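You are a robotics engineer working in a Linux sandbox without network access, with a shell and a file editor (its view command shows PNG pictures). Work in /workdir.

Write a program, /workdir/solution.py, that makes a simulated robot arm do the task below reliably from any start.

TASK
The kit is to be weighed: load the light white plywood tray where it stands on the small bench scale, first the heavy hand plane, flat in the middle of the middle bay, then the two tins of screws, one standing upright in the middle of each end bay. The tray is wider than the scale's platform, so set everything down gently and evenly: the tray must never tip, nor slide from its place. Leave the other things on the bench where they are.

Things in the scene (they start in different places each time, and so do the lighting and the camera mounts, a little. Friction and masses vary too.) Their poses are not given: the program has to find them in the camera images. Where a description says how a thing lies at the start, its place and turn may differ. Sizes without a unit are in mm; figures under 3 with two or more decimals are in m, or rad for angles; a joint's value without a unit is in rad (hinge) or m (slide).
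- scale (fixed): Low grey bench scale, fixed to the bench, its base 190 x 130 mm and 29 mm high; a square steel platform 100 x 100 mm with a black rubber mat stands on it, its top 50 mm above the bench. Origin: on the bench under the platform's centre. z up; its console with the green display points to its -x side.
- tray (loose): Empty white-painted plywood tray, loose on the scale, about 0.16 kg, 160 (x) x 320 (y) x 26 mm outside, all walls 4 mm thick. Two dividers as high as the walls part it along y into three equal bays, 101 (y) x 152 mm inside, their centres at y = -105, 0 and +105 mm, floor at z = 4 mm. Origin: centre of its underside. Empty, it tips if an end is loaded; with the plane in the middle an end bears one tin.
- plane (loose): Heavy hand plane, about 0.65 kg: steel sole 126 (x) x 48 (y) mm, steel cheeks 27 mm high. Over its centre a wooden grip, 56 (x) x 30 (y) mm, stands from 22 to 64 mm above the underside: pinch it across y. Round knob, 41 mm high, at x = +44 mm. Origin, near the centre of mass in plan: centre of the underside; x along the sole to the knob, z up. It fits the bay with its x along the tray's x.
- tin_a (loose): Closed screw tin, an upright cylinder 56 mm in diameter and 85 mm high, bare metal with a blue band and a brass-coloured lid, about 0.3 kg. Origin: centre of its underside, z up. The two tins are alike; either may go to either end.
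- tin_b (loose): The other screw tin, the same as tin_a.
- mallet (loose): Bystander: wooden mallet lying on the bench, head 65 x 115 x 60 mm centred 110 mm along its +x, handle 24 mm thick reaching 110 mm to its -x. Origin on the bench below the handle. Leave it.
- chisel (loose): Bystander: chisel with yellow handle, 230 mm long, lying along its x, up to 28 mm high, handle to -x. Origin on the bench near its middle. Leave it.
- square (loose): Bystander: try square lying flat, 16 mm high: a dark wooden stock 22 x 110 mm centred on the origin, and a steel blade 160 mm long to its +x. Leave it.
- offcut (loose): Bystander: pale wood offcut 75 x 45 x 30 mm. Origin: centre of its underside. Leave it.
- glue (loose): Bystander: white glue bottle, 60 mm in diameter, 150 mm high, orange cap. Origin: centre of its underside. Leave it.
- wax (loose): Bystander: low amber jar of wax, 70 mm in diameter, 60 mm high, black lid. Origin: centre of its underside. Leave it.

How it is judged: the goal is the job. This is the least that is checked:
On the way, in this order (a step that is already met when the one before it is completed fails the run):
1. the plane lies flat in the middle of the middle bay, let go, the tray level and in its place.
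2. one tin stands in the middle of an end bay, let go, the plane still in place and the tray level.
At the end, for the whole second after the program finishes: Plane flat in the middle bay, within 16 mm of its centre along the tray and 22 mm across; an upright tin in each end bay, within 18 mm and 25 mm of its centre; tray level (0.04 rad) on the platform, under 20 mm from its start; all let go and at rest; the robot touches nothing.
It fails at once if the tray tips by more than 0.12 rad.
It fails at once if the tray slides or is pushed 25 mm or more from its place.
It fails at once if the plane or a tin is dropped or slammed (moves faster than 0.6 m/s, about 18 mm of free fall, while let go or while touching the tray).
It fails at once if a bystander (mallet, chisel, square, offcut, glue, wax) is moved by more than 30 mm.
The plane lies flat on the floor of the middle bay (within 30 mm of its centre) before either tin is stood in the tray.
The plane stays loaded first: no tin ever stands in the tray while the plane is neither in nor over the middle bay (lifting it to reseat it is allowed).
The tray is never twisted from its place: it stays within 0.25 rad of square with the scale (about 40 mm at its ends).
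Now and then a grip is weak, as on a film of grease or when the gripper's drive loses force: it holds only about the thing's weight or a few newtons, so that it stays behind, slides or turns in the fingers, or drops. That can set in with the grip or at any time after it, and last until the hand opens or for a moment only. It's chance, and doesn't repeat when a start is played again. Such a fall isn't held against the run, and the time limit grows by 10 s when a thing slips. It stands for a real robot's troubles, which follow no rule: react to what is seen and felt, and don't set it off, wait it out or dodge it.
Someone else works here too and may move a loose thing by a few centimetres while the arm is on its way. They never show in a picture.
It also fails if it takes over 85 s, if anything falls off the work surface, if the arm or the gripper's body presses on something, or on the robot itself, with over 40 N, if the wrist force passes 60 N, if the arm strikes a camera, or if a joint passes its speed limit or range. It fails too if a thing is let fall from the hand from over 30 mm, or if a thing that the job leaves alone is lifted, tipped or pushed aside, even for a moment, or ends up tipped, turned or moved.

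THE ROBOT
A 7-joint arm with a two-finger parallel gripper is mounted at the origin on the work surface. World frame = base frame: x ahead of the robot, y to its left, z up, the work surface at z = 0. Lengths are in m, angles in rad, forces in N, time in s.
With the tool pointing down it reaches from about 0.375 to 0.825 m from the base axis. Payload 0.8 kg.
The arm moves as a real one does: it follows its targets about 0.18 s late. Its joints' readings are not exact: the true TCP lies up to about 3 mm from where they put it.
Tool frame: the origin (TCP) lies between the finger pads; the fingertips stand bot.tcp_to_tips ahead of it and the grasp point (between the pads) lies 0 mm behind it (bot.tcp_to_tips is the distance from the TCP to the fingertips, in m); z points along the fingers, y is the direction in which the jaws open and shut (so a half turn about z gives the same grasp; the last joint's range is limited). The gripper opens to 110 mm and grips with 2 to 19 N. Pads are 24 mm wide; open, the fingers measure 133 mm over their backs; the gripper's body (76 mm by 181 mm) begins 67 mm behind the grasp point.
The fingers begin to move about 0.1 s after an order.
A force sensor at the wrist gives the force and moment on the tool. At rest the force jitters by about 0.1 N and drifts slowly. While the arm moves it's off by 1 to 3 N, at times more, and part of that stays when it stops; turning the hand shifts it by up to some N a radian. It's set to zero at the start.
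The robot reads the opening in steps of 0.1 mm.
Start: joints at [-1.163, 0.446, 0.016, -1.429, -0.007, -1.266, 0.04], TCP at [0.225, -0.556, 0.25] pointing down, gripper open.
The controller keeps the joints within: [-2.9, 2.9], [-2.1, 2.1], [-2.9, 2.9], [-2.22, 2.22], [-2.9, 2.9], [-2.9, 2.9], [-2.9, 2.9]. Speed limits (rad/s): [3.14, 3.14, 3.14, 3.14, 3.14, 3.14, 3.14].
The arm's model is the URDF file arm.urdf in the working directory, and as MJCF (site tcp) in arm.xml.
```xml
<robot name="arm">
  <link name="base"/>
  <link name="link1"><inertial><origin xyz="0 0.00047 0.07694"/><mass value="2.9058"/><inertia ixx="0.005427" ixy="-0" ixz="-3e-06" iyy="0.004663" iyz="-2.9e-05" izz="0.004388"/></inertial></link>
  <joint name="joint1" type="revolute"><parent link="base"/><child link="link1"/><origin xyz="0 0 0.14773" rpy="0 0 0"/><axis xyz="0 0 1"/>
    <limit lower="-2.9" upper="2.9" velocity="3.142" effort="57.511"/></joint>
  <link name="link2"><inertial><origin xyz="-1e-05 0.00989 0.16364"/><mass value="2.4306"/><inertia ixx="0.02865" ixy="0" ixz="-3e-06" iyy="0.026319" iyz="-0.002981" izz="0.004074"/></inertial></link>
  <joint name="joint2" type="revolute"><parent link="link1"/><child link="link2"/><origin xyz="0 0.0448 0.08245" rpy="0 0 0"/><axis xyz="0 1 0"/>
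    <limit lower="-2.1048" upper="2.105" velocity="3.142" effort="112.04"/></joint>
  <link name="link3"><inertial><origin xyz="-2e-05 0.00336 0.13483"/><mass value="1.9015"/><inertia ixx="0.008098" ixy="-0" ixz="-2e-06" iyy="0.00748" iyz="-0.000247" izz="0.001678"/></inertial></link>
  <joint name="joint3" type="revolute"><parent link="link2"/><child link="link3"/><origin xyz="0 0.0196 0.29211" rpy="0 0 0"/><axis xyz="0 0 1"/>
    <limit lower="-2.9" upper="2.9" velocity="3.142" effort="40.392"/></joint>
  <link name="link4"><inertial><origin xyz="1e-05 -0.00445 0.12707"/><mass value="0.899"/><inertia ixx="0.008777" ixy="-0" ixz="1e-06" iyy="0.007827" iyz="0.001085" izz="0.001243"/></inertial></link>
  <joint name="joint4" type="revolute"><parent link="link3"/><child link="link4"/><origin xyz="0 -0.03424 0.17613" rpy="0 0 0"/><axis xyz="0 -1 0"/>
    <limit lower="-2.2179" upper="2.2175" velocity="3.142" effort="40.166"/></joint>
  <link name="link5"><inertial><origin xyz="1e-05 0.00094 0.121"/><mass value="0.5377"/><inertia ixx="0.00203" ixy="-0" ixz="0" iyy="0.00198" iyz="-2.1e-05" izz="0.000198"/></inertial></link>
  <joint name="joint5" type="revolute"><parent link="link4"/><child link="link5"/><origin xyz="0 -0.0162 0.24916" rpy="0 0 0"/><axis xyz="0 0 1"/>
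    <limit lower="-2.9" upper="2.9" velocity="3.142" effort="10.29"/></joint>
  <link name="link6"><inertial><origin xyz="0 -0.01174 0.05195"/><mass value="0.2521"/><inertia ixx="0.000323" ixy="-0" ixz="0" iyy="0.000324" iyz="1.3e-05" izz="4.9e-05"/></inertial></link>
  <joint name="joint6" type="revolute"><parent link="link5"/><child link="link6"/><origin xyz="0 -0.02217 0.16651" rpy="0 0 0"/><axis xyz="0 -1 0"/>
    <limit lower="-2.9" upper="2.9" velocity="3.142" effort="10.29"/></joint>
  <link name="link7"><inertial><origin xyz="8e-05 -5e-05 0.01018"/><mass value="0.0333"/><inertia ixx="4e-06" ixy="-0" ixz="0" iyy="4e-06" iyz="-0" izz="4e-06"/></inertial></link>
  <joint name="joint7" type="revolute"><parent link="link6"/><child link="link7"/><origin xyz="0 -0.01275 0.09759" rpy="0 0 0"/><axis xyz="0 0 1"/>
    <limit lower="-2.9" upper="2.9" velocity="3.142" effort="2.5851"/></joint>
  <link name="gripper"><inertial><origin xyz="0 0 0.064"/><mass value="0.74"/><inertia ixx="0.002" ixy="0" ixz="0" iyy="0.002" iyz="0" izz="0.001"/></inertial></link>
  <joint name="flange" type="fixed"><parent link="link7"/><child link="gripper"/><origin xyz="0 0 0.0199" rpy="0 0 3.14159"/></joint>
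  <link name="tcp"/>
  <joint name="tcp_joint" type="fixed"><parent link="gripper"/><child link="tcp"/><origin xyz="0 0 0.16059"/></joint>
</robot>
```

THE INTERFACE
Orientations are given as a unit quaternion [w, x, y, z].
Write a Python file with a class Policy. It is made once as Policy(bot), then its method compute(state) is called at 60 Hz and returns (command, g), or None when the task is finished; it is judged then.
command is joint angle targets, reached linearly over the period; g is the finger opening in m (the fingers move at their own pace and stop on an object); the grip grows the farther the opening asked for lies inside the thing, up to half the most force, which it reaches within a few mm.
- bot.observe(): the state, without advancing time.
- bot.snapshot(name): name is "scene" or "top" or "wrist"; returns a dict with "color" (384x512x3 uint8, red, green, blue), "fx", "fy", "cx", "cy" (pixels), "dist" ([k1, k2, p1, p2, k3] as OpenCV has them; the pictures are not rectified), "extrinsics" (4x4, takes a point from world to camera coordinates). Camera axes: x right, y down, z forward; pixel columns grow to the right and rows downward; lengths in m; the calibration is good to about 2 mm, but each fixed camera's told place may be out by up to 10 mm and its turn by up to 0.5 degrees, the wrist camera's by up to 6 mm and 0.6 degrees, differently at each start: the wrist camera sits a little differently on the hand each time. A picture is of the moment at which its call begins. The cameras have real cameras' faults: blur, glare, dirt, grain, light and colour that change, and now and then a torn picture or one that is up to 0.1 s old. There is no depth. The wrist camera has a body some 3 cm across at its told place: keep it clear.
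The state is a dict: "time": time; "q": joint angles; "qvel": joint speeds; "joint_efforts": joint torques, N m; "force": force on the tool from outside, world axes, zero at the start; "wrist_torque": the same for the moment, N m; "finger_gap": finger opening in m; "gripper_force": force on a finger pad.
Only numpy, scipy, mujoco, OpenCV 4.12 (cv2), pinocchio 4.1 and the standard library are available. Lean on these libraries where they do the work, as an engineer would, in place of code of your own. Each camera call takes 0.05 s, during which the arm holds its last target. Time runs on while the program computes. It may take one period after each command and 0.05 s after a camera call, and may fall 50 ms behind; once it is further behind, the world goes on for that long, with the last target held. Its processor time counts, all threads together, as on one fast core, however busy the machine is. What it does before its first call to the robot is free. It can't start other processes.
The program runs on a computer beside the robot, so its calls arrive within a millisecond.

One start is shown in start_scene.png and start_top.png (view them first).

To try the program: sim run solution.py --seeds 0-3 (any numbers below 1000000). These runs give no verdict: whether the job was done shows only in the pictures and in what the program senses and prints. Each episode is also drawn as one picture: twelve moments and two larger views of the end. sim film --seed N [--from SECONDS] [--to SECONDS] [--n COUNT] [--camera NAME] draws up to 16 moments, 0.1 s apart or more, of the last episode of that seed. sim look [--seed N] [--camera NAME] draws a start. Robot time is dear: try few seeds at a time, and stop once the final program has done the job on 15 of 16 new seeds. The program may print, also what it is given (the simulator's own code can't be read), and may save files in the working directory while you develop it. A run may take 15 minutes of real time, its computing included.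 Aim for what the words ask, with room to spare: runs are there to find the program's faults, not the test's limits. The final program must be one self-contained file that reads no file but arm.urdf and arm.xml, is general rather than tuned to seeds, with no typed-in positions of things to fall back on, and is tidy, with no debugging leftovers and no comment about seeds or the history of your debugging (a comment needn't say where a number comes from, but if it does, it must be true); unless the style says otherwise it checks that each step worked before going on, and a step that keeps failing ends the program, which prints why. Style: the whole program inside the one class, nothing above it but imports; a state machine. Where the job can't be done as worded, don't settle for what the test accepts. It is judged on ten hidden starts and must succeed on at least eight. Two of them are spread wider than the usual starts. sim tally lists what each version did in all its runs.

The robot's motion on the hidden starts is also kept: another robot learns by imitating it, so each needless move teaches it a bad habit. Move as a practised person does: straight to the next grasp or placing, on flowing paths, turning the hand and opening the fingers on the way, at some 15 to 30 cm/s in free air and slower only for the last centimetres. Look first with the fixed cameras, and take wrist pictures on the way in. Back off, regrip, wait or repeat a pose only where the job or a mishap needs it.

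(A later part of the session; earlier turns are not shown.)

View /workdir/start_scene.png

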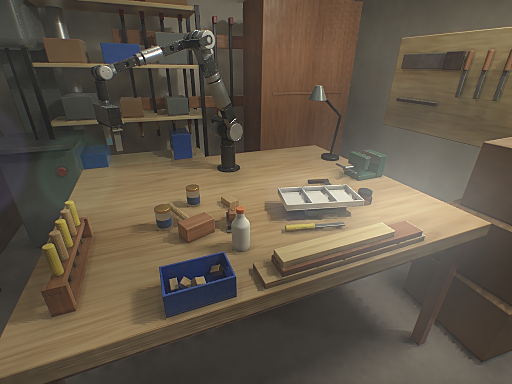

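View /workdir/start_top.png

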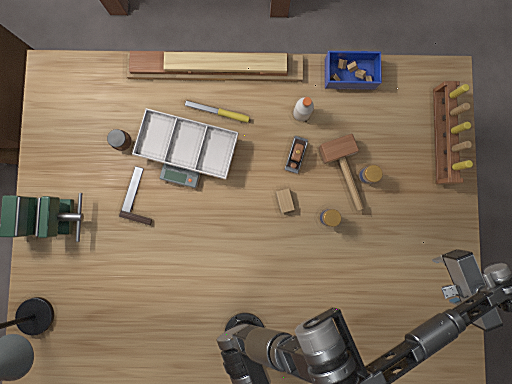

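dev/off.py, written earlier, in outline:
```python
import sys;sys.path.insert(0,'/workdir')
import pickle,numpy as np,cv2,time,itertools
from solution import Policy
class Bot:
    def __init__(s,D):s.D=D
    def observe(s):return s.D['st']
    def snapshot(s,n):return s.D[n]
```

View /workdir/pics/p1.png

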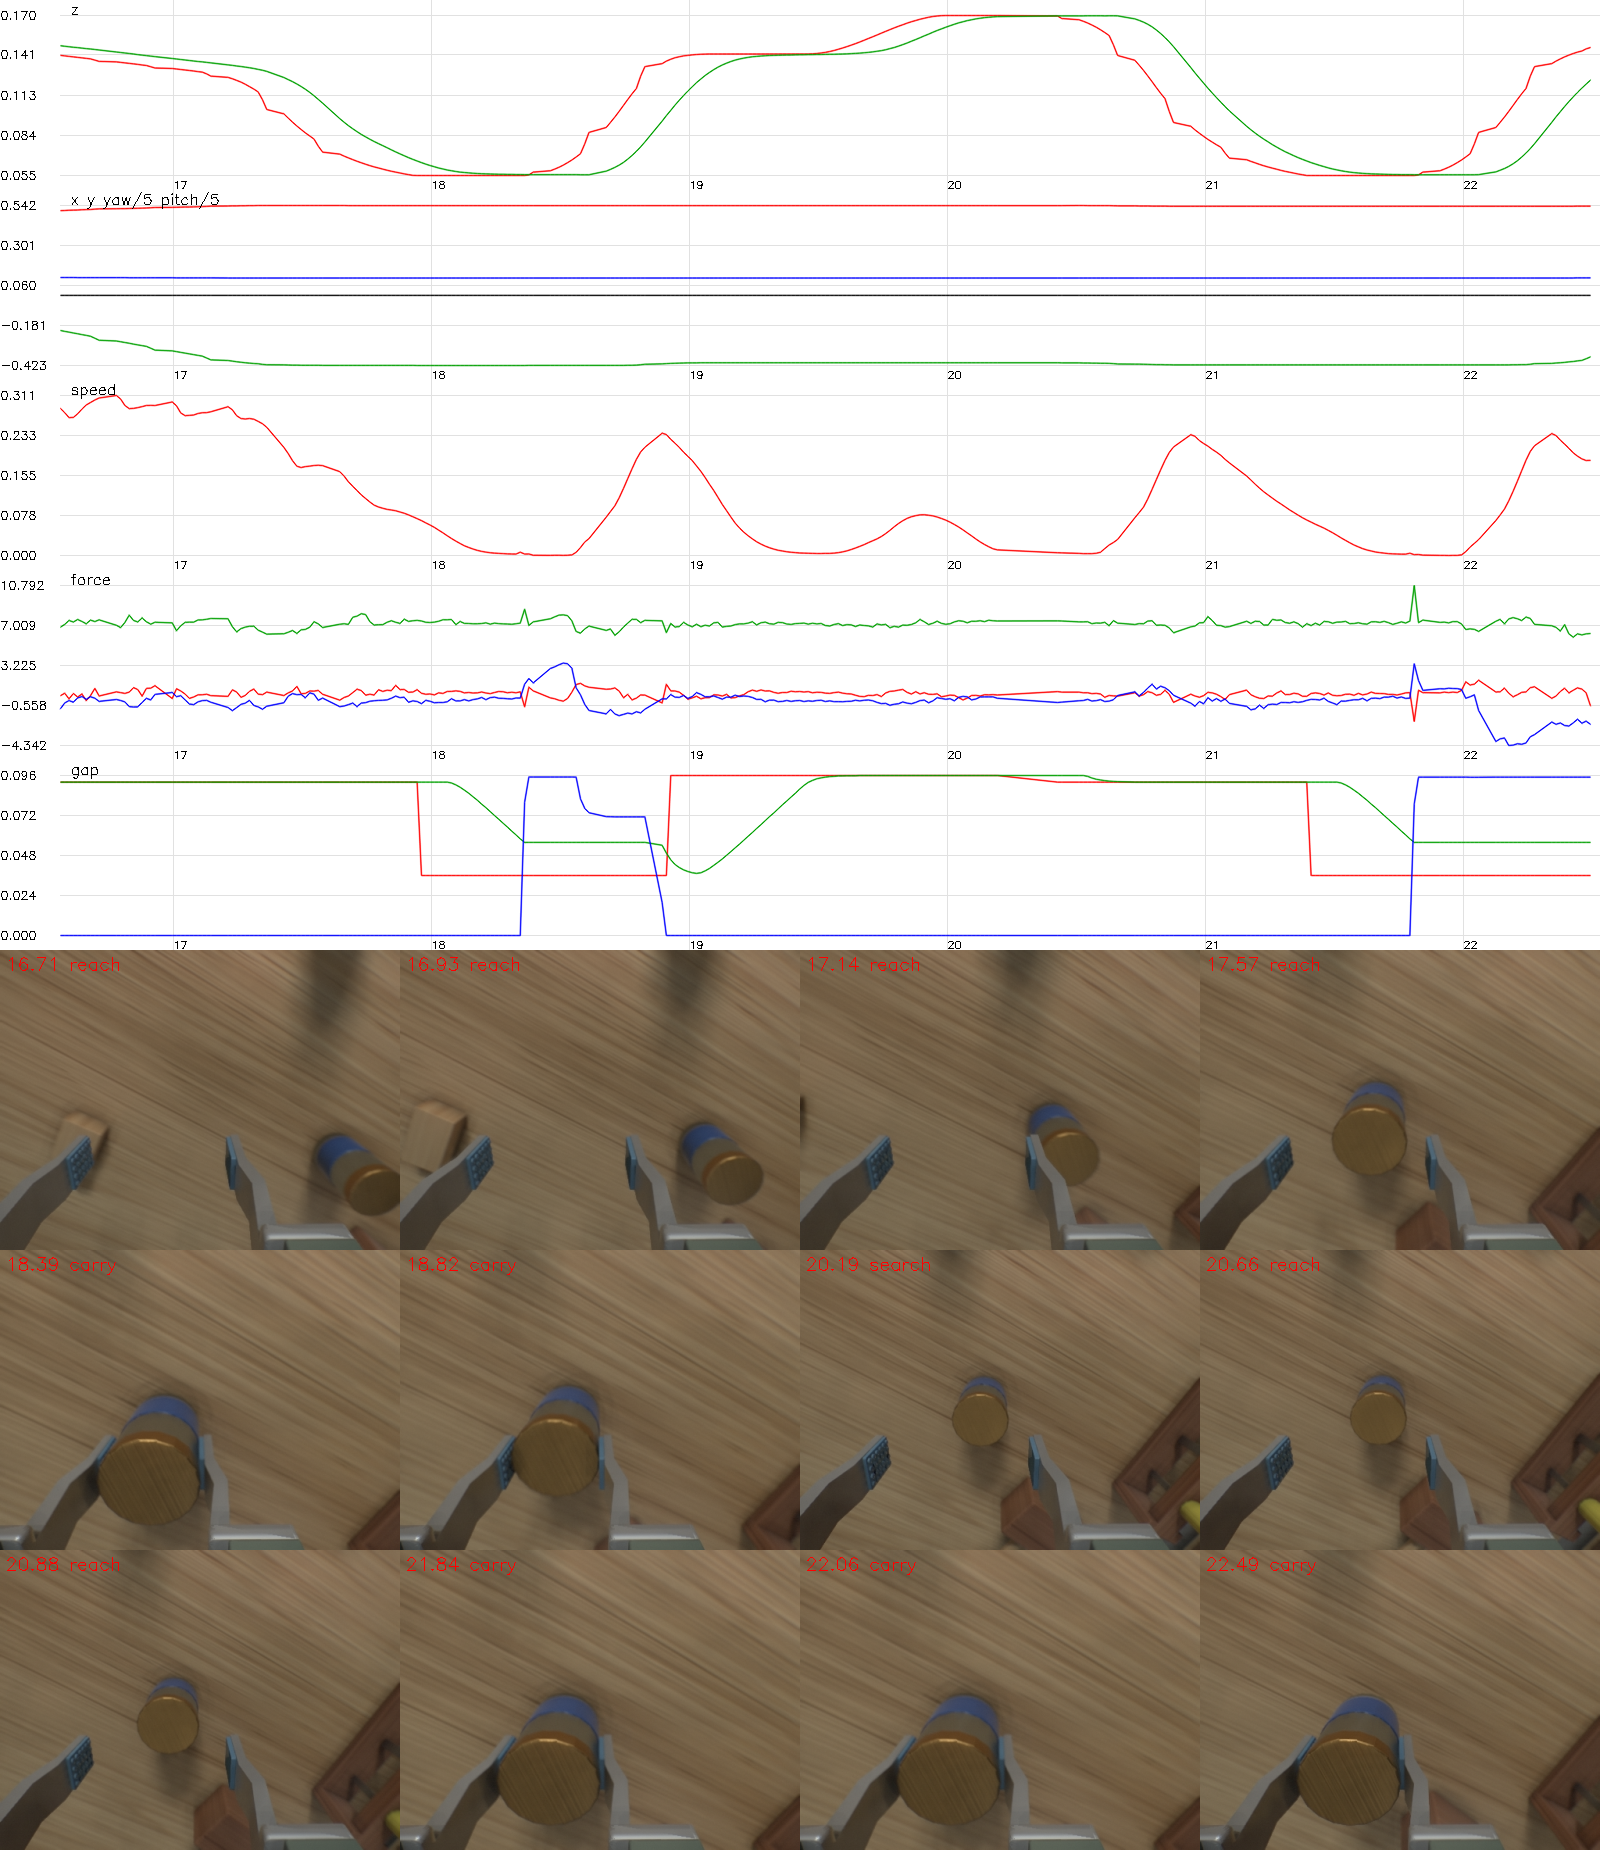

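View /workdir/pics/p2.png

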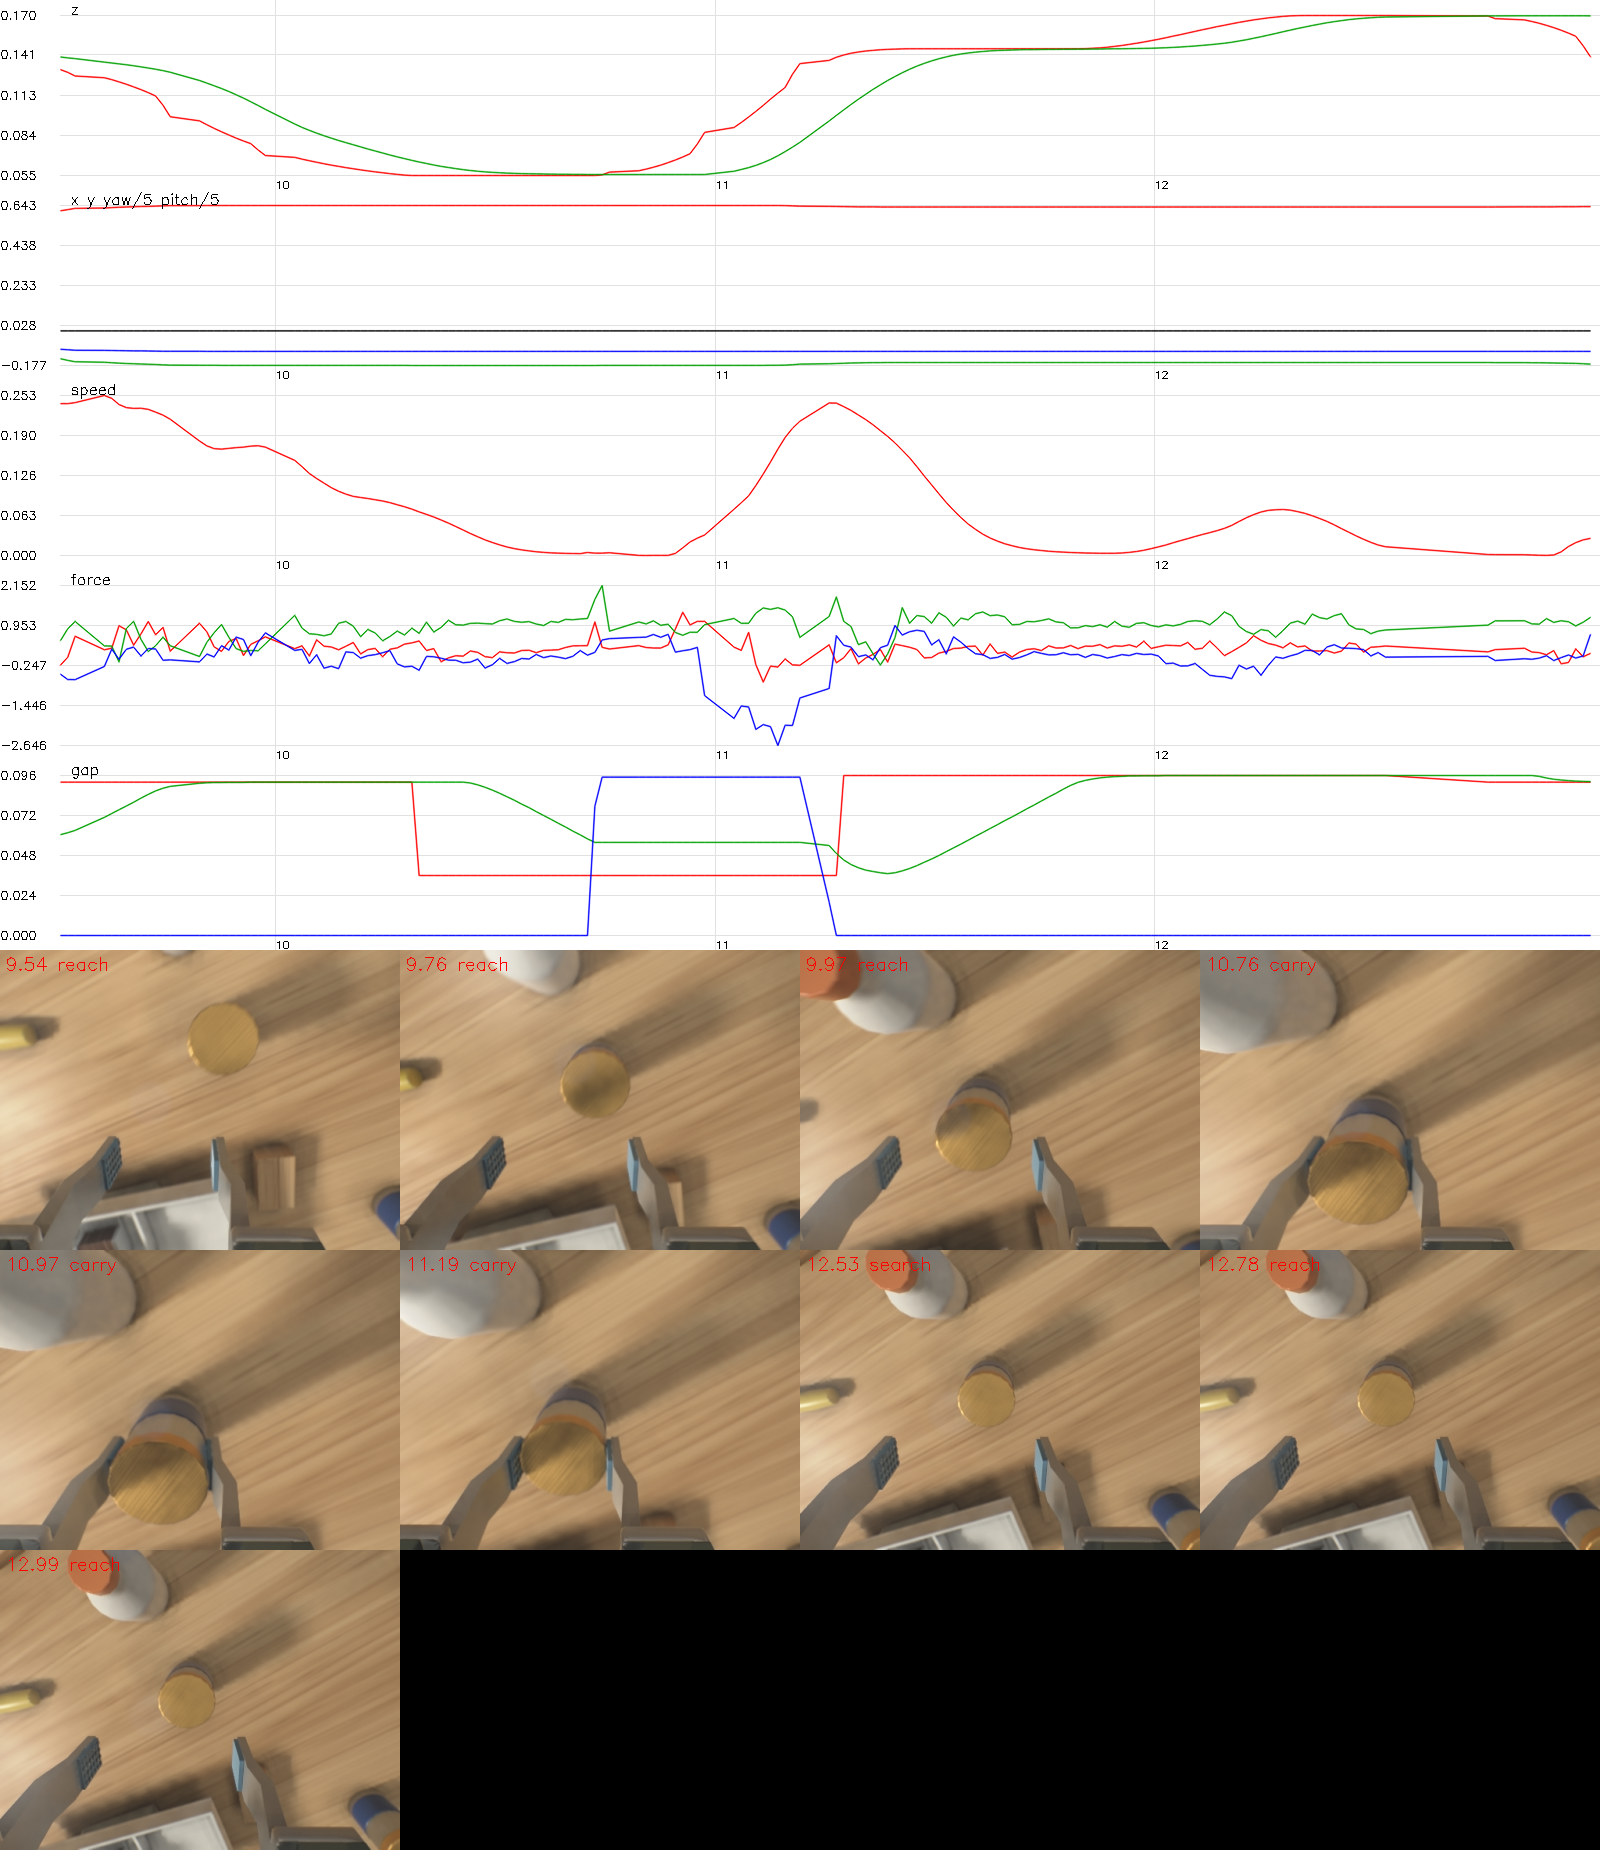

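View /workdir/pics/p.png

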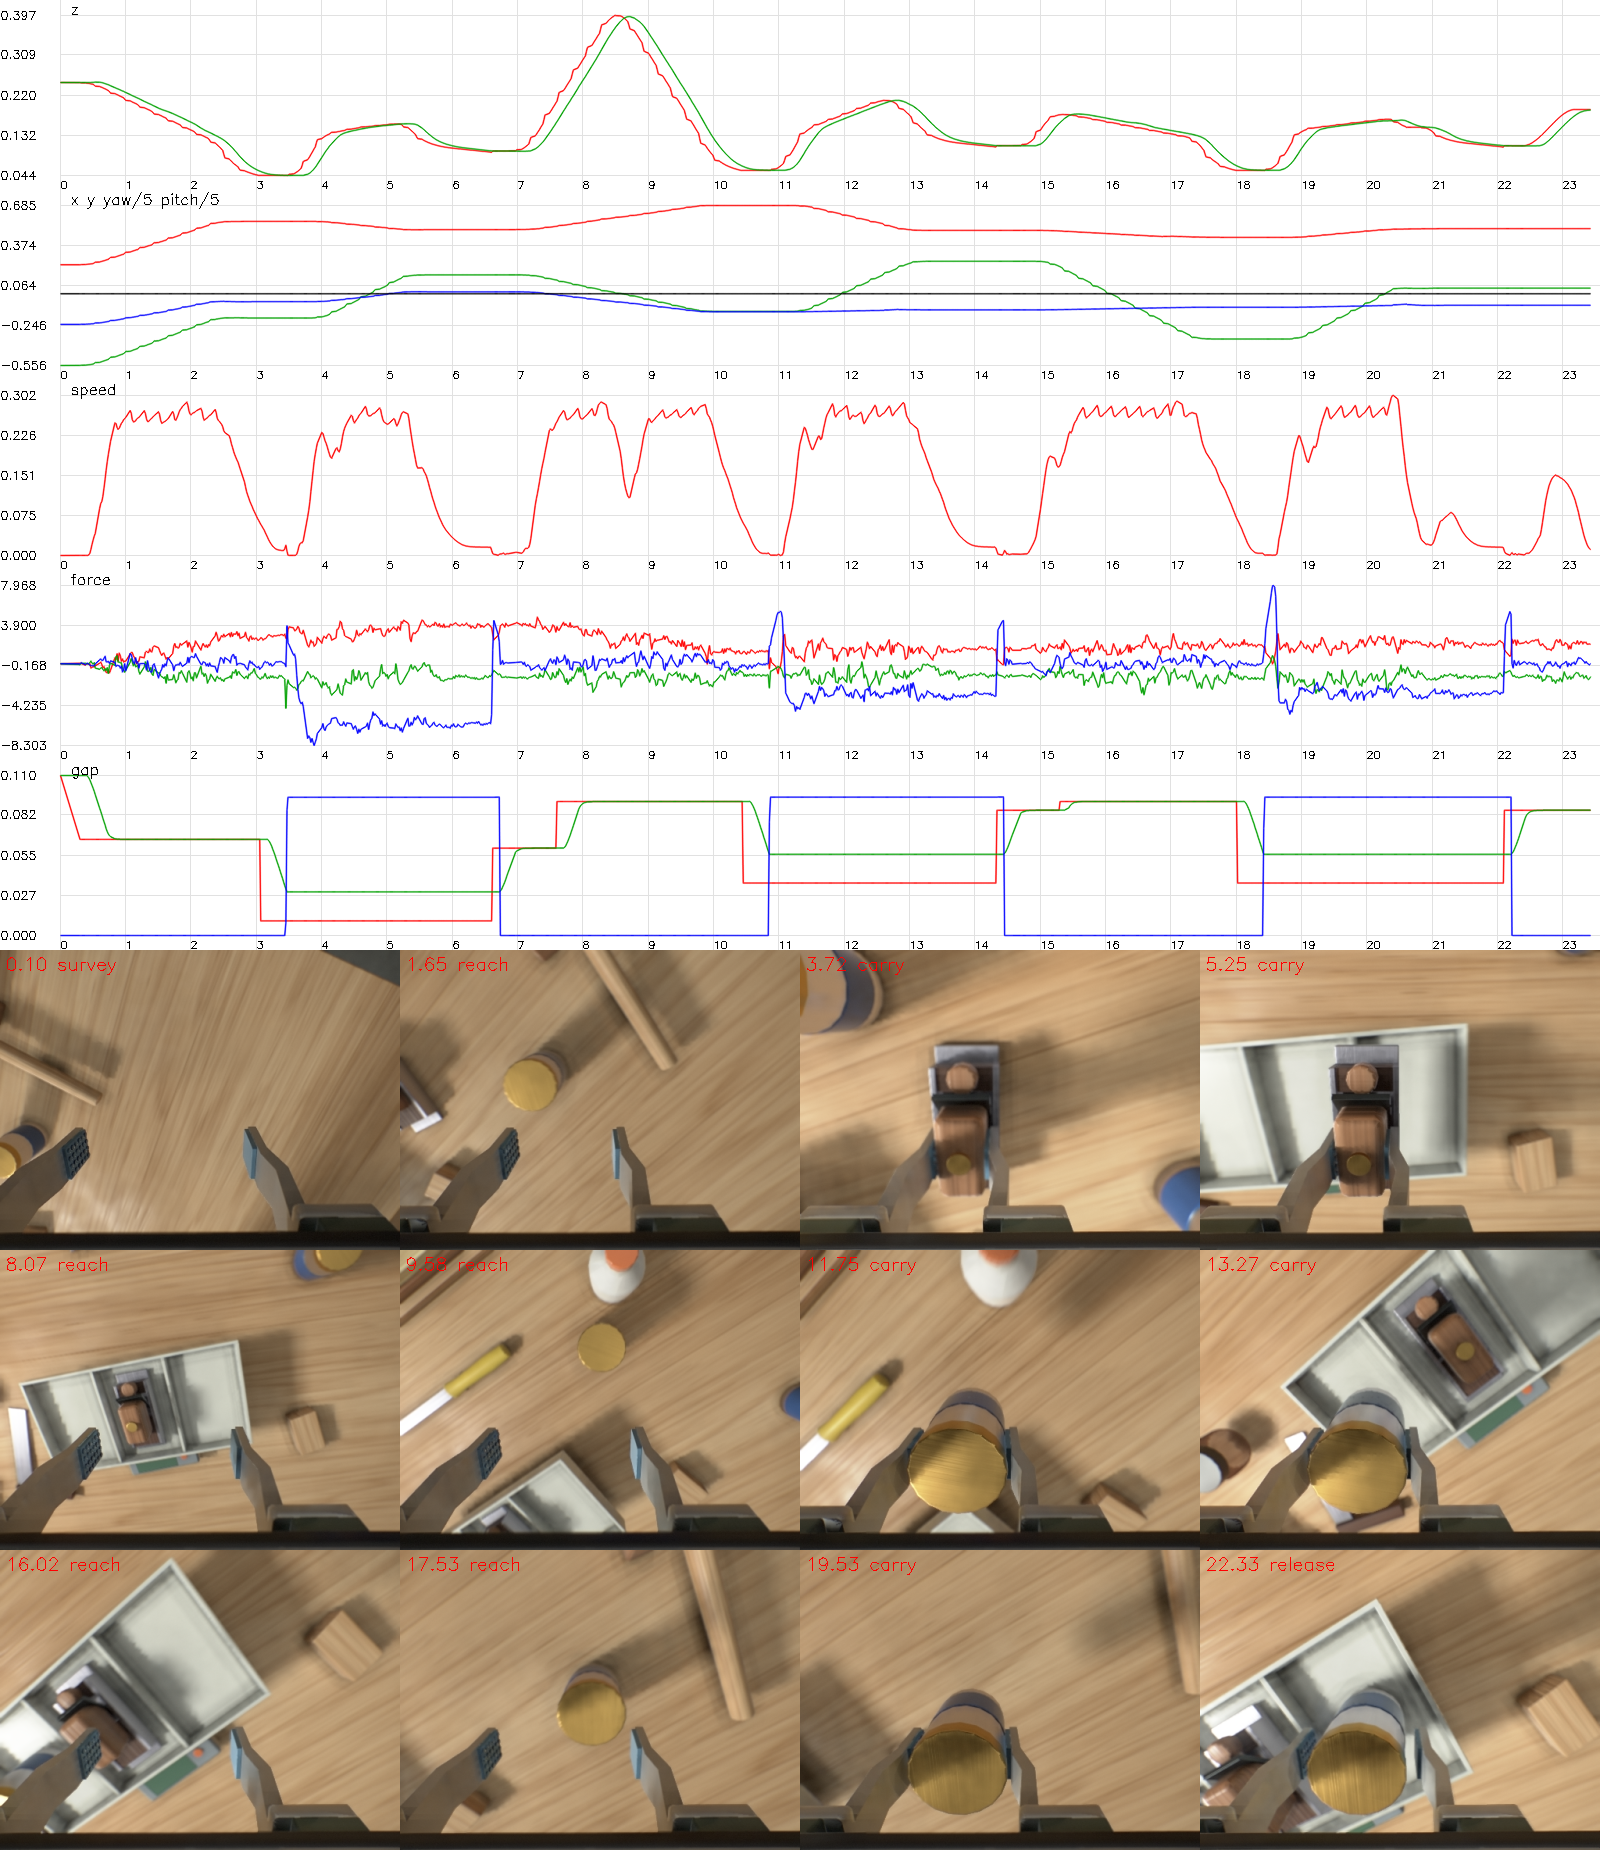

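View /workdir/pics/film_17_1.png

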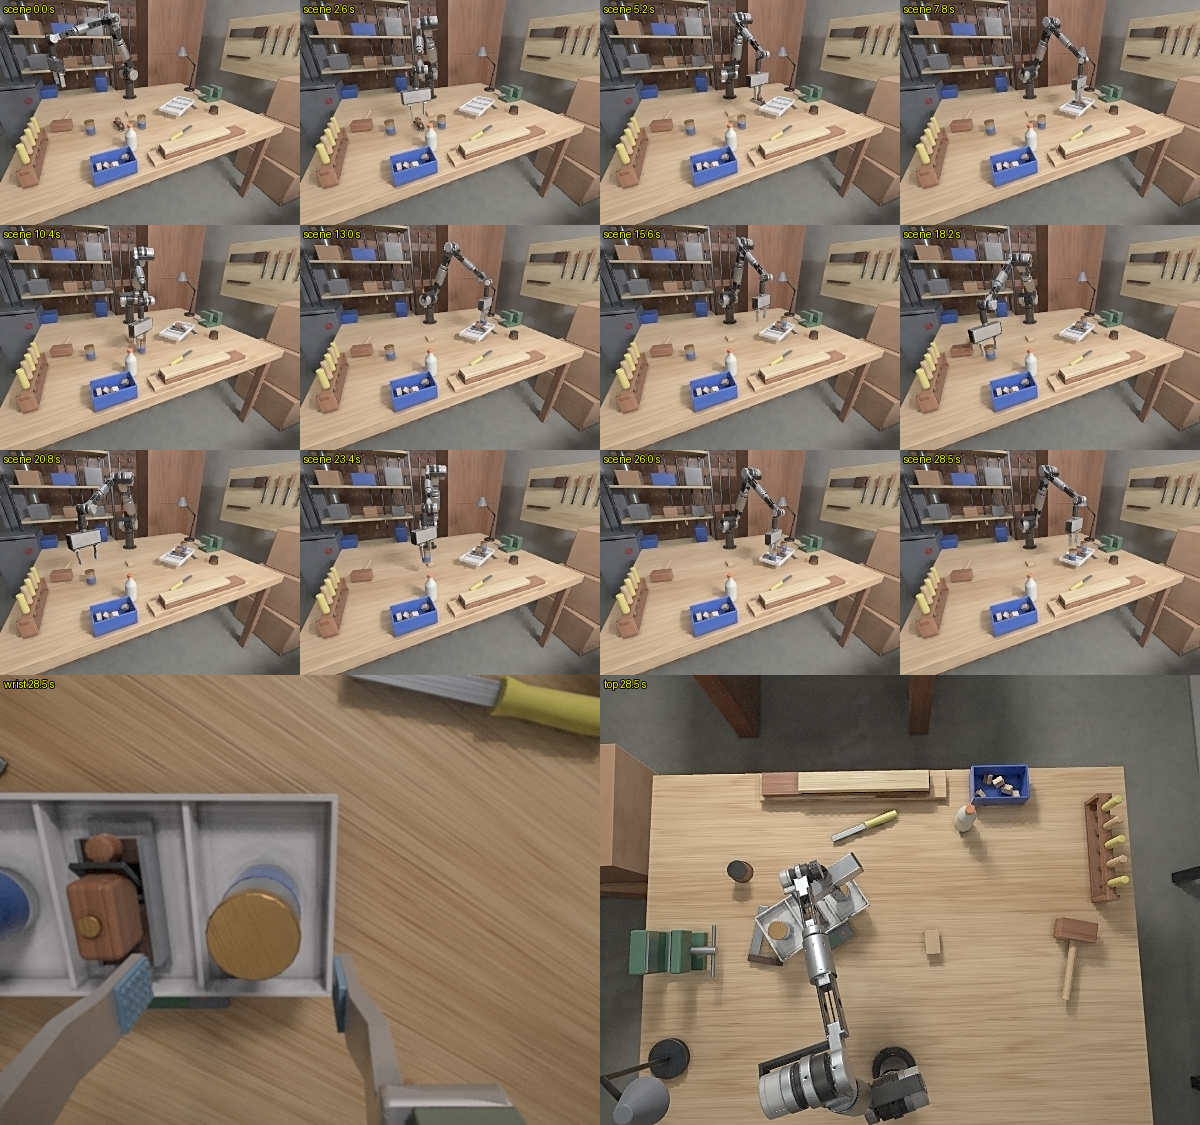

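```bash
cd /workdir; cat > dev/h.py <<'E'
from off import *
import mujoco
p=Policy(None)
for s in sys.argv[1:]:
    R=pickle.load(open(f'data/r{s}.pkl','rb'));print('seed',s);H={}
    ref=None;rows=[]
    for f in R['F']:
        P=R['P'][f['pic']]
        if P['name']!='wrist' or f['score']==0:continue
        if P['held'] is not None and f['name']==P['thing']:
            c=p.coordinates(np.linalg.inv(f['hand'])@f['T']);H.setdefault(f['name'],[]).append(np.r_[c[[0,2]]*1e3,np.degrees(c[4]),f['score']*100])
        if f['name']=='tray': rows.append((f['t'],f['T'],f['score']))
    for k,v in H.items():print(' ',k,np.median(v,0).round(1),np.std(v,0).round(1),np.min(v,0).round(1),np.max(v,0).round(1))
    C=np.array([p.coordinates(r[1]) for r in rows]);m=np.median(C,0)
    print('  '+' | '.join('%.1f: %.0f %.0f %.1f s%.0f'%(r[0],*((c-m)[:2]*1e3),np.degrees(p.wrap(c[3]-m[3])),r[2]*100) for r,c in zip(rows,C)))
R=pickle.load(open('data/r4.pkl','rb'));P=[P for P in R['P'] if P['st']['time']>7.1][0];p.poses=P['poses'];p.thing='tin_a'
a=[l for l in R['L'] if l['time']>7.0][0]['x'];b=[l for l in R['L'] if l['time']>10.5][0]['x']
for sh in np.linspace(0,1,22):
  for z in np.arange(.1,.2,.004):
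    x=p.between(a,b,sh);x[2]=z;r=p.clearance(x,.092)
    if r<-.03:
        c=p.layout.contact;i=c.dist.argmin();g=c.geom[i];print(sh,z,r,p.owner[g],g,mujoco.mj_geomDistance(p.world,p.layout,*g,.05,None))
E
python dev/h.py 1 2 3 4
```

```text
seed 1
  plane [  2.6 -54.7 -11.5  76. ] [2.1 0.7 2.1 4.1] [  2.2 -56.1 -16.4  74.7] [  7.7 -54.1 -11.   85.6]
  tin_b [ -4.1 -64.4  -1.1  87.2] [0.5 1.2 0.2 1.5] [ -4.7 -65.7  -1.7  86. ] [ -3.2 -62.5  -1.   90.2]
  tin_a [ -1.5 -61.3  -0.6  88.4] [0.7 4.7 0.4 1.1] [ -3.2 -81.3  -2.2  85.5] [  0.8 -60.5  -0.4  90.4]
  5.4: -1 2 -2.5 s80 | 5.6: -0 -0 0.0 s85 | 5.8: -0 0 0.0 s85 | 6.0: 1 1 -0.0 s82 | 11.7: -2 -1 0.0 s84 | 11.9: -0 -1 0.0 s84 | 12.1: 0 0 0.0 s82 | 12.3: 1 1 -0.3 s78 | 12.6: 2 1 -0.1 s76 | 12.8: 3 0 -0.3 s67 | 24.5: -1 -1 0.1 s84 | 24.7: 0 -1 0.1 s86 | 24.9: 0 -1 0.1 s86
seed 2
  plane [  0.1 -55.1  -7.9  82.5] [0.8 0.9 0.9 5. ] [ -0.9 -56.3  -9.4  67.4] [  1.7 -52.2  -6.   84.6]
  tin_a [ -2.5 -59.8   0.2  80.9] [1.5 5.9 0.6 3.9] [ -6.  -81.4  -1.   70. ] [  1.7 -57.5   1.1  88.1]
  tin_b [ -3.3 -59.8   0.4  80.1] [1.2 3.4 0.8 8.1] [ -6.  -68.5  -0.6  63.8] [ -1.7 -58.    1.7  84.5]
  4.9: 2 3 -0.4 s80 | 5.1: -15 12 3.0 s81 | 5.3: -0 7 0.6 s81 | 5.5: 0 4 -0.5 s74 | 5.7: -15 12 4.5 s78 | 6.0: 0 3 -0.6 s87 | 6.4: 1 0 -0.5 s87 | 6.6: 0 -1 -0.1 s87 | 6.8: 1 -0 -0.1 s88 | 7.1: 1 -1 0.2 s86 | 15.5: -8 1 -0.4 s81 | 15.7: -2 -1 0.4 s82 | 16.0: -2 -1 0.1 s86 | 16.2: 1 -1 0.1 s85 | 16.4: 2 -4 0.0 s83 | 22.3: -2 -11 -0.0 s71 | 22.5: -3 4 1.7 s87 | 22.8: -1 2 0.5 s80 | 23.0: 1 -0 -0.0 s82
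seed 3
  plane [  1.9 -56.2  -8.6  81.4] [1.6 0.8 2.9 2.3] [ -0.3 -57.7 -13.9  77.1] [  4.4 -55.1  -5.8  84.8]
  tin_a [ -2.3 -60.7   0.2  80.2] [0.9 3.3 0.8 3.1] [ -4.3 -69.6  -1.9  77.2] [ -1.3 -57.5   1.   86.9]
  tin_b [ -3.7 -62.5  -0.   78.5] [0.3 2.5 0.8 2.5] [ -4.4 -68.4  -2.2  77.3] [ -3.2 -62.1   0.   86.8]
  4.8: -2 5 0.5 s75 | 5.0: -3 0 1.6 s78 | 5.2: -1 0 0.0 s78 | 5.4: 0 1 0.5 s81 | 5.6: -0 1 -0.2 s83 | 5.9: 1 -0 0.0 s85 | 6.1: 3 0 -0.2 s85 | 6.3: 3 -0 -0.1 s85 | 12.2: -21 15 6.8 s76 | 12.4: -5 24 0.4 s53 | 12.6: -1 -2 -0.2 s81 | 12.8: 1 -2 -0.2 s72 | 13.1: 4 -1 -0.2 s78 | 13.3: 5 -1 -0.2 s80 | 13.5: 5 -4 -0.0 s75 | 21.1: -5 -1 1.8 s77 | 21.3: -1 -3 0.8 s81 | 21.5: 2 1 -0.1 s81
seed 4
  plane [  2.6 -52.7  -9.9  74.9] [1.3 0.6 2.3 2.9] [  0.3 -53.9 -12.3  73.5] [  5.7 -51.5  -3.   81.8]
  tin_a [ -2.5 -68.1  -1.3  76.5] [1.6 4.3 0.7 3.6] [ -4.2 -71.7  -2.5  74.8] [  0.6 -59.8   0.1  86. ]
  tin_b [ -1.9 -60.5   0.4  77.4] [0.6 1.7 0.8 4.5] [ -3.3 -63.3  -1.2  74.7] [ -1.3 -57.5   0.9  87.3]
  4.9: -2 -8 0.2 s85 | 5.1: -1 -2 0.4 s85 | 5.3: 1 -1 -0.1 s86 | 5.5: 2 0 -0.1 s86 | 12.7: -6 -2 1.9 s87 | 12.9: 2 -0 0.0 s90 | 13.1: 4 1 -0.5 s85 | 13.3: 5 -7 -0.1 s78 | 20.2: -3 12 0.1 s82 | 20.4: -8 2 3.1 s85 | 20.7: 0 1 -0.3 s87 | 20.9: 0 0 -0.1 s87 | 21.1: 0 0 0.2 s88
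0.47619047619047616 0.1 -0.2761334085792184 ['plane' 'hand'] [12 29] 0.05
0.47619047619047616 0.10400000000000001 -0.2787860458013951 ['plane' 'hand'] [12 29] 0.05
```

```bash
cd /workdir; cat > dev/i.py <<'E'
from off import *
ims=[]
def load(s):
    R=pickle.load(open(f'data/r{s}.pkl','rb'));return R
def viewof(p,R,P):
    p.bot=Bot({'st':P['st'],P['name']:P});p.now=P['st'];p.hand_eye=R['hand_eye'];p.poses=dict(P['poses']);p.held=P['held'];p.thing=P['thing'];return p.look(P['name'])
if __name__=='__main__':
  p=Policy(None)
  for s in(1,2,3,4):
    R=load(s)
    for n in('plane','tin_b'):
        P=[P for P in R['P'] if P['held'] is not None and P['thing']==n][3];v=viewof(p,R,P)
        K=np.array([[P['fx'],0,P['cx']],[0,P['fy'],P['cy']],[0,0,1]]);raw=cv2.undistort(P['color'],K,np.array(P['dist']));raw=cv2.convertScaleAbs(raw,alpha=170/np.median(raw[...,0]))
        im=cv2.resize(raw,None,fx=3,fy=3,interpolation=cv2.INTER_CUBIC);draw(p,v,{n:v['hand']@p.held,'hand':v['hand']},im,3);ims.append(im[330:1110,360:900])
  cv2.imwrite('pics/w.png',np.vstack([np.hstack(ims[::2]),np.hstack(ims[1::2])])[...,::-1])
E
python dev/i.py
```

View /workdir/pics/w.png

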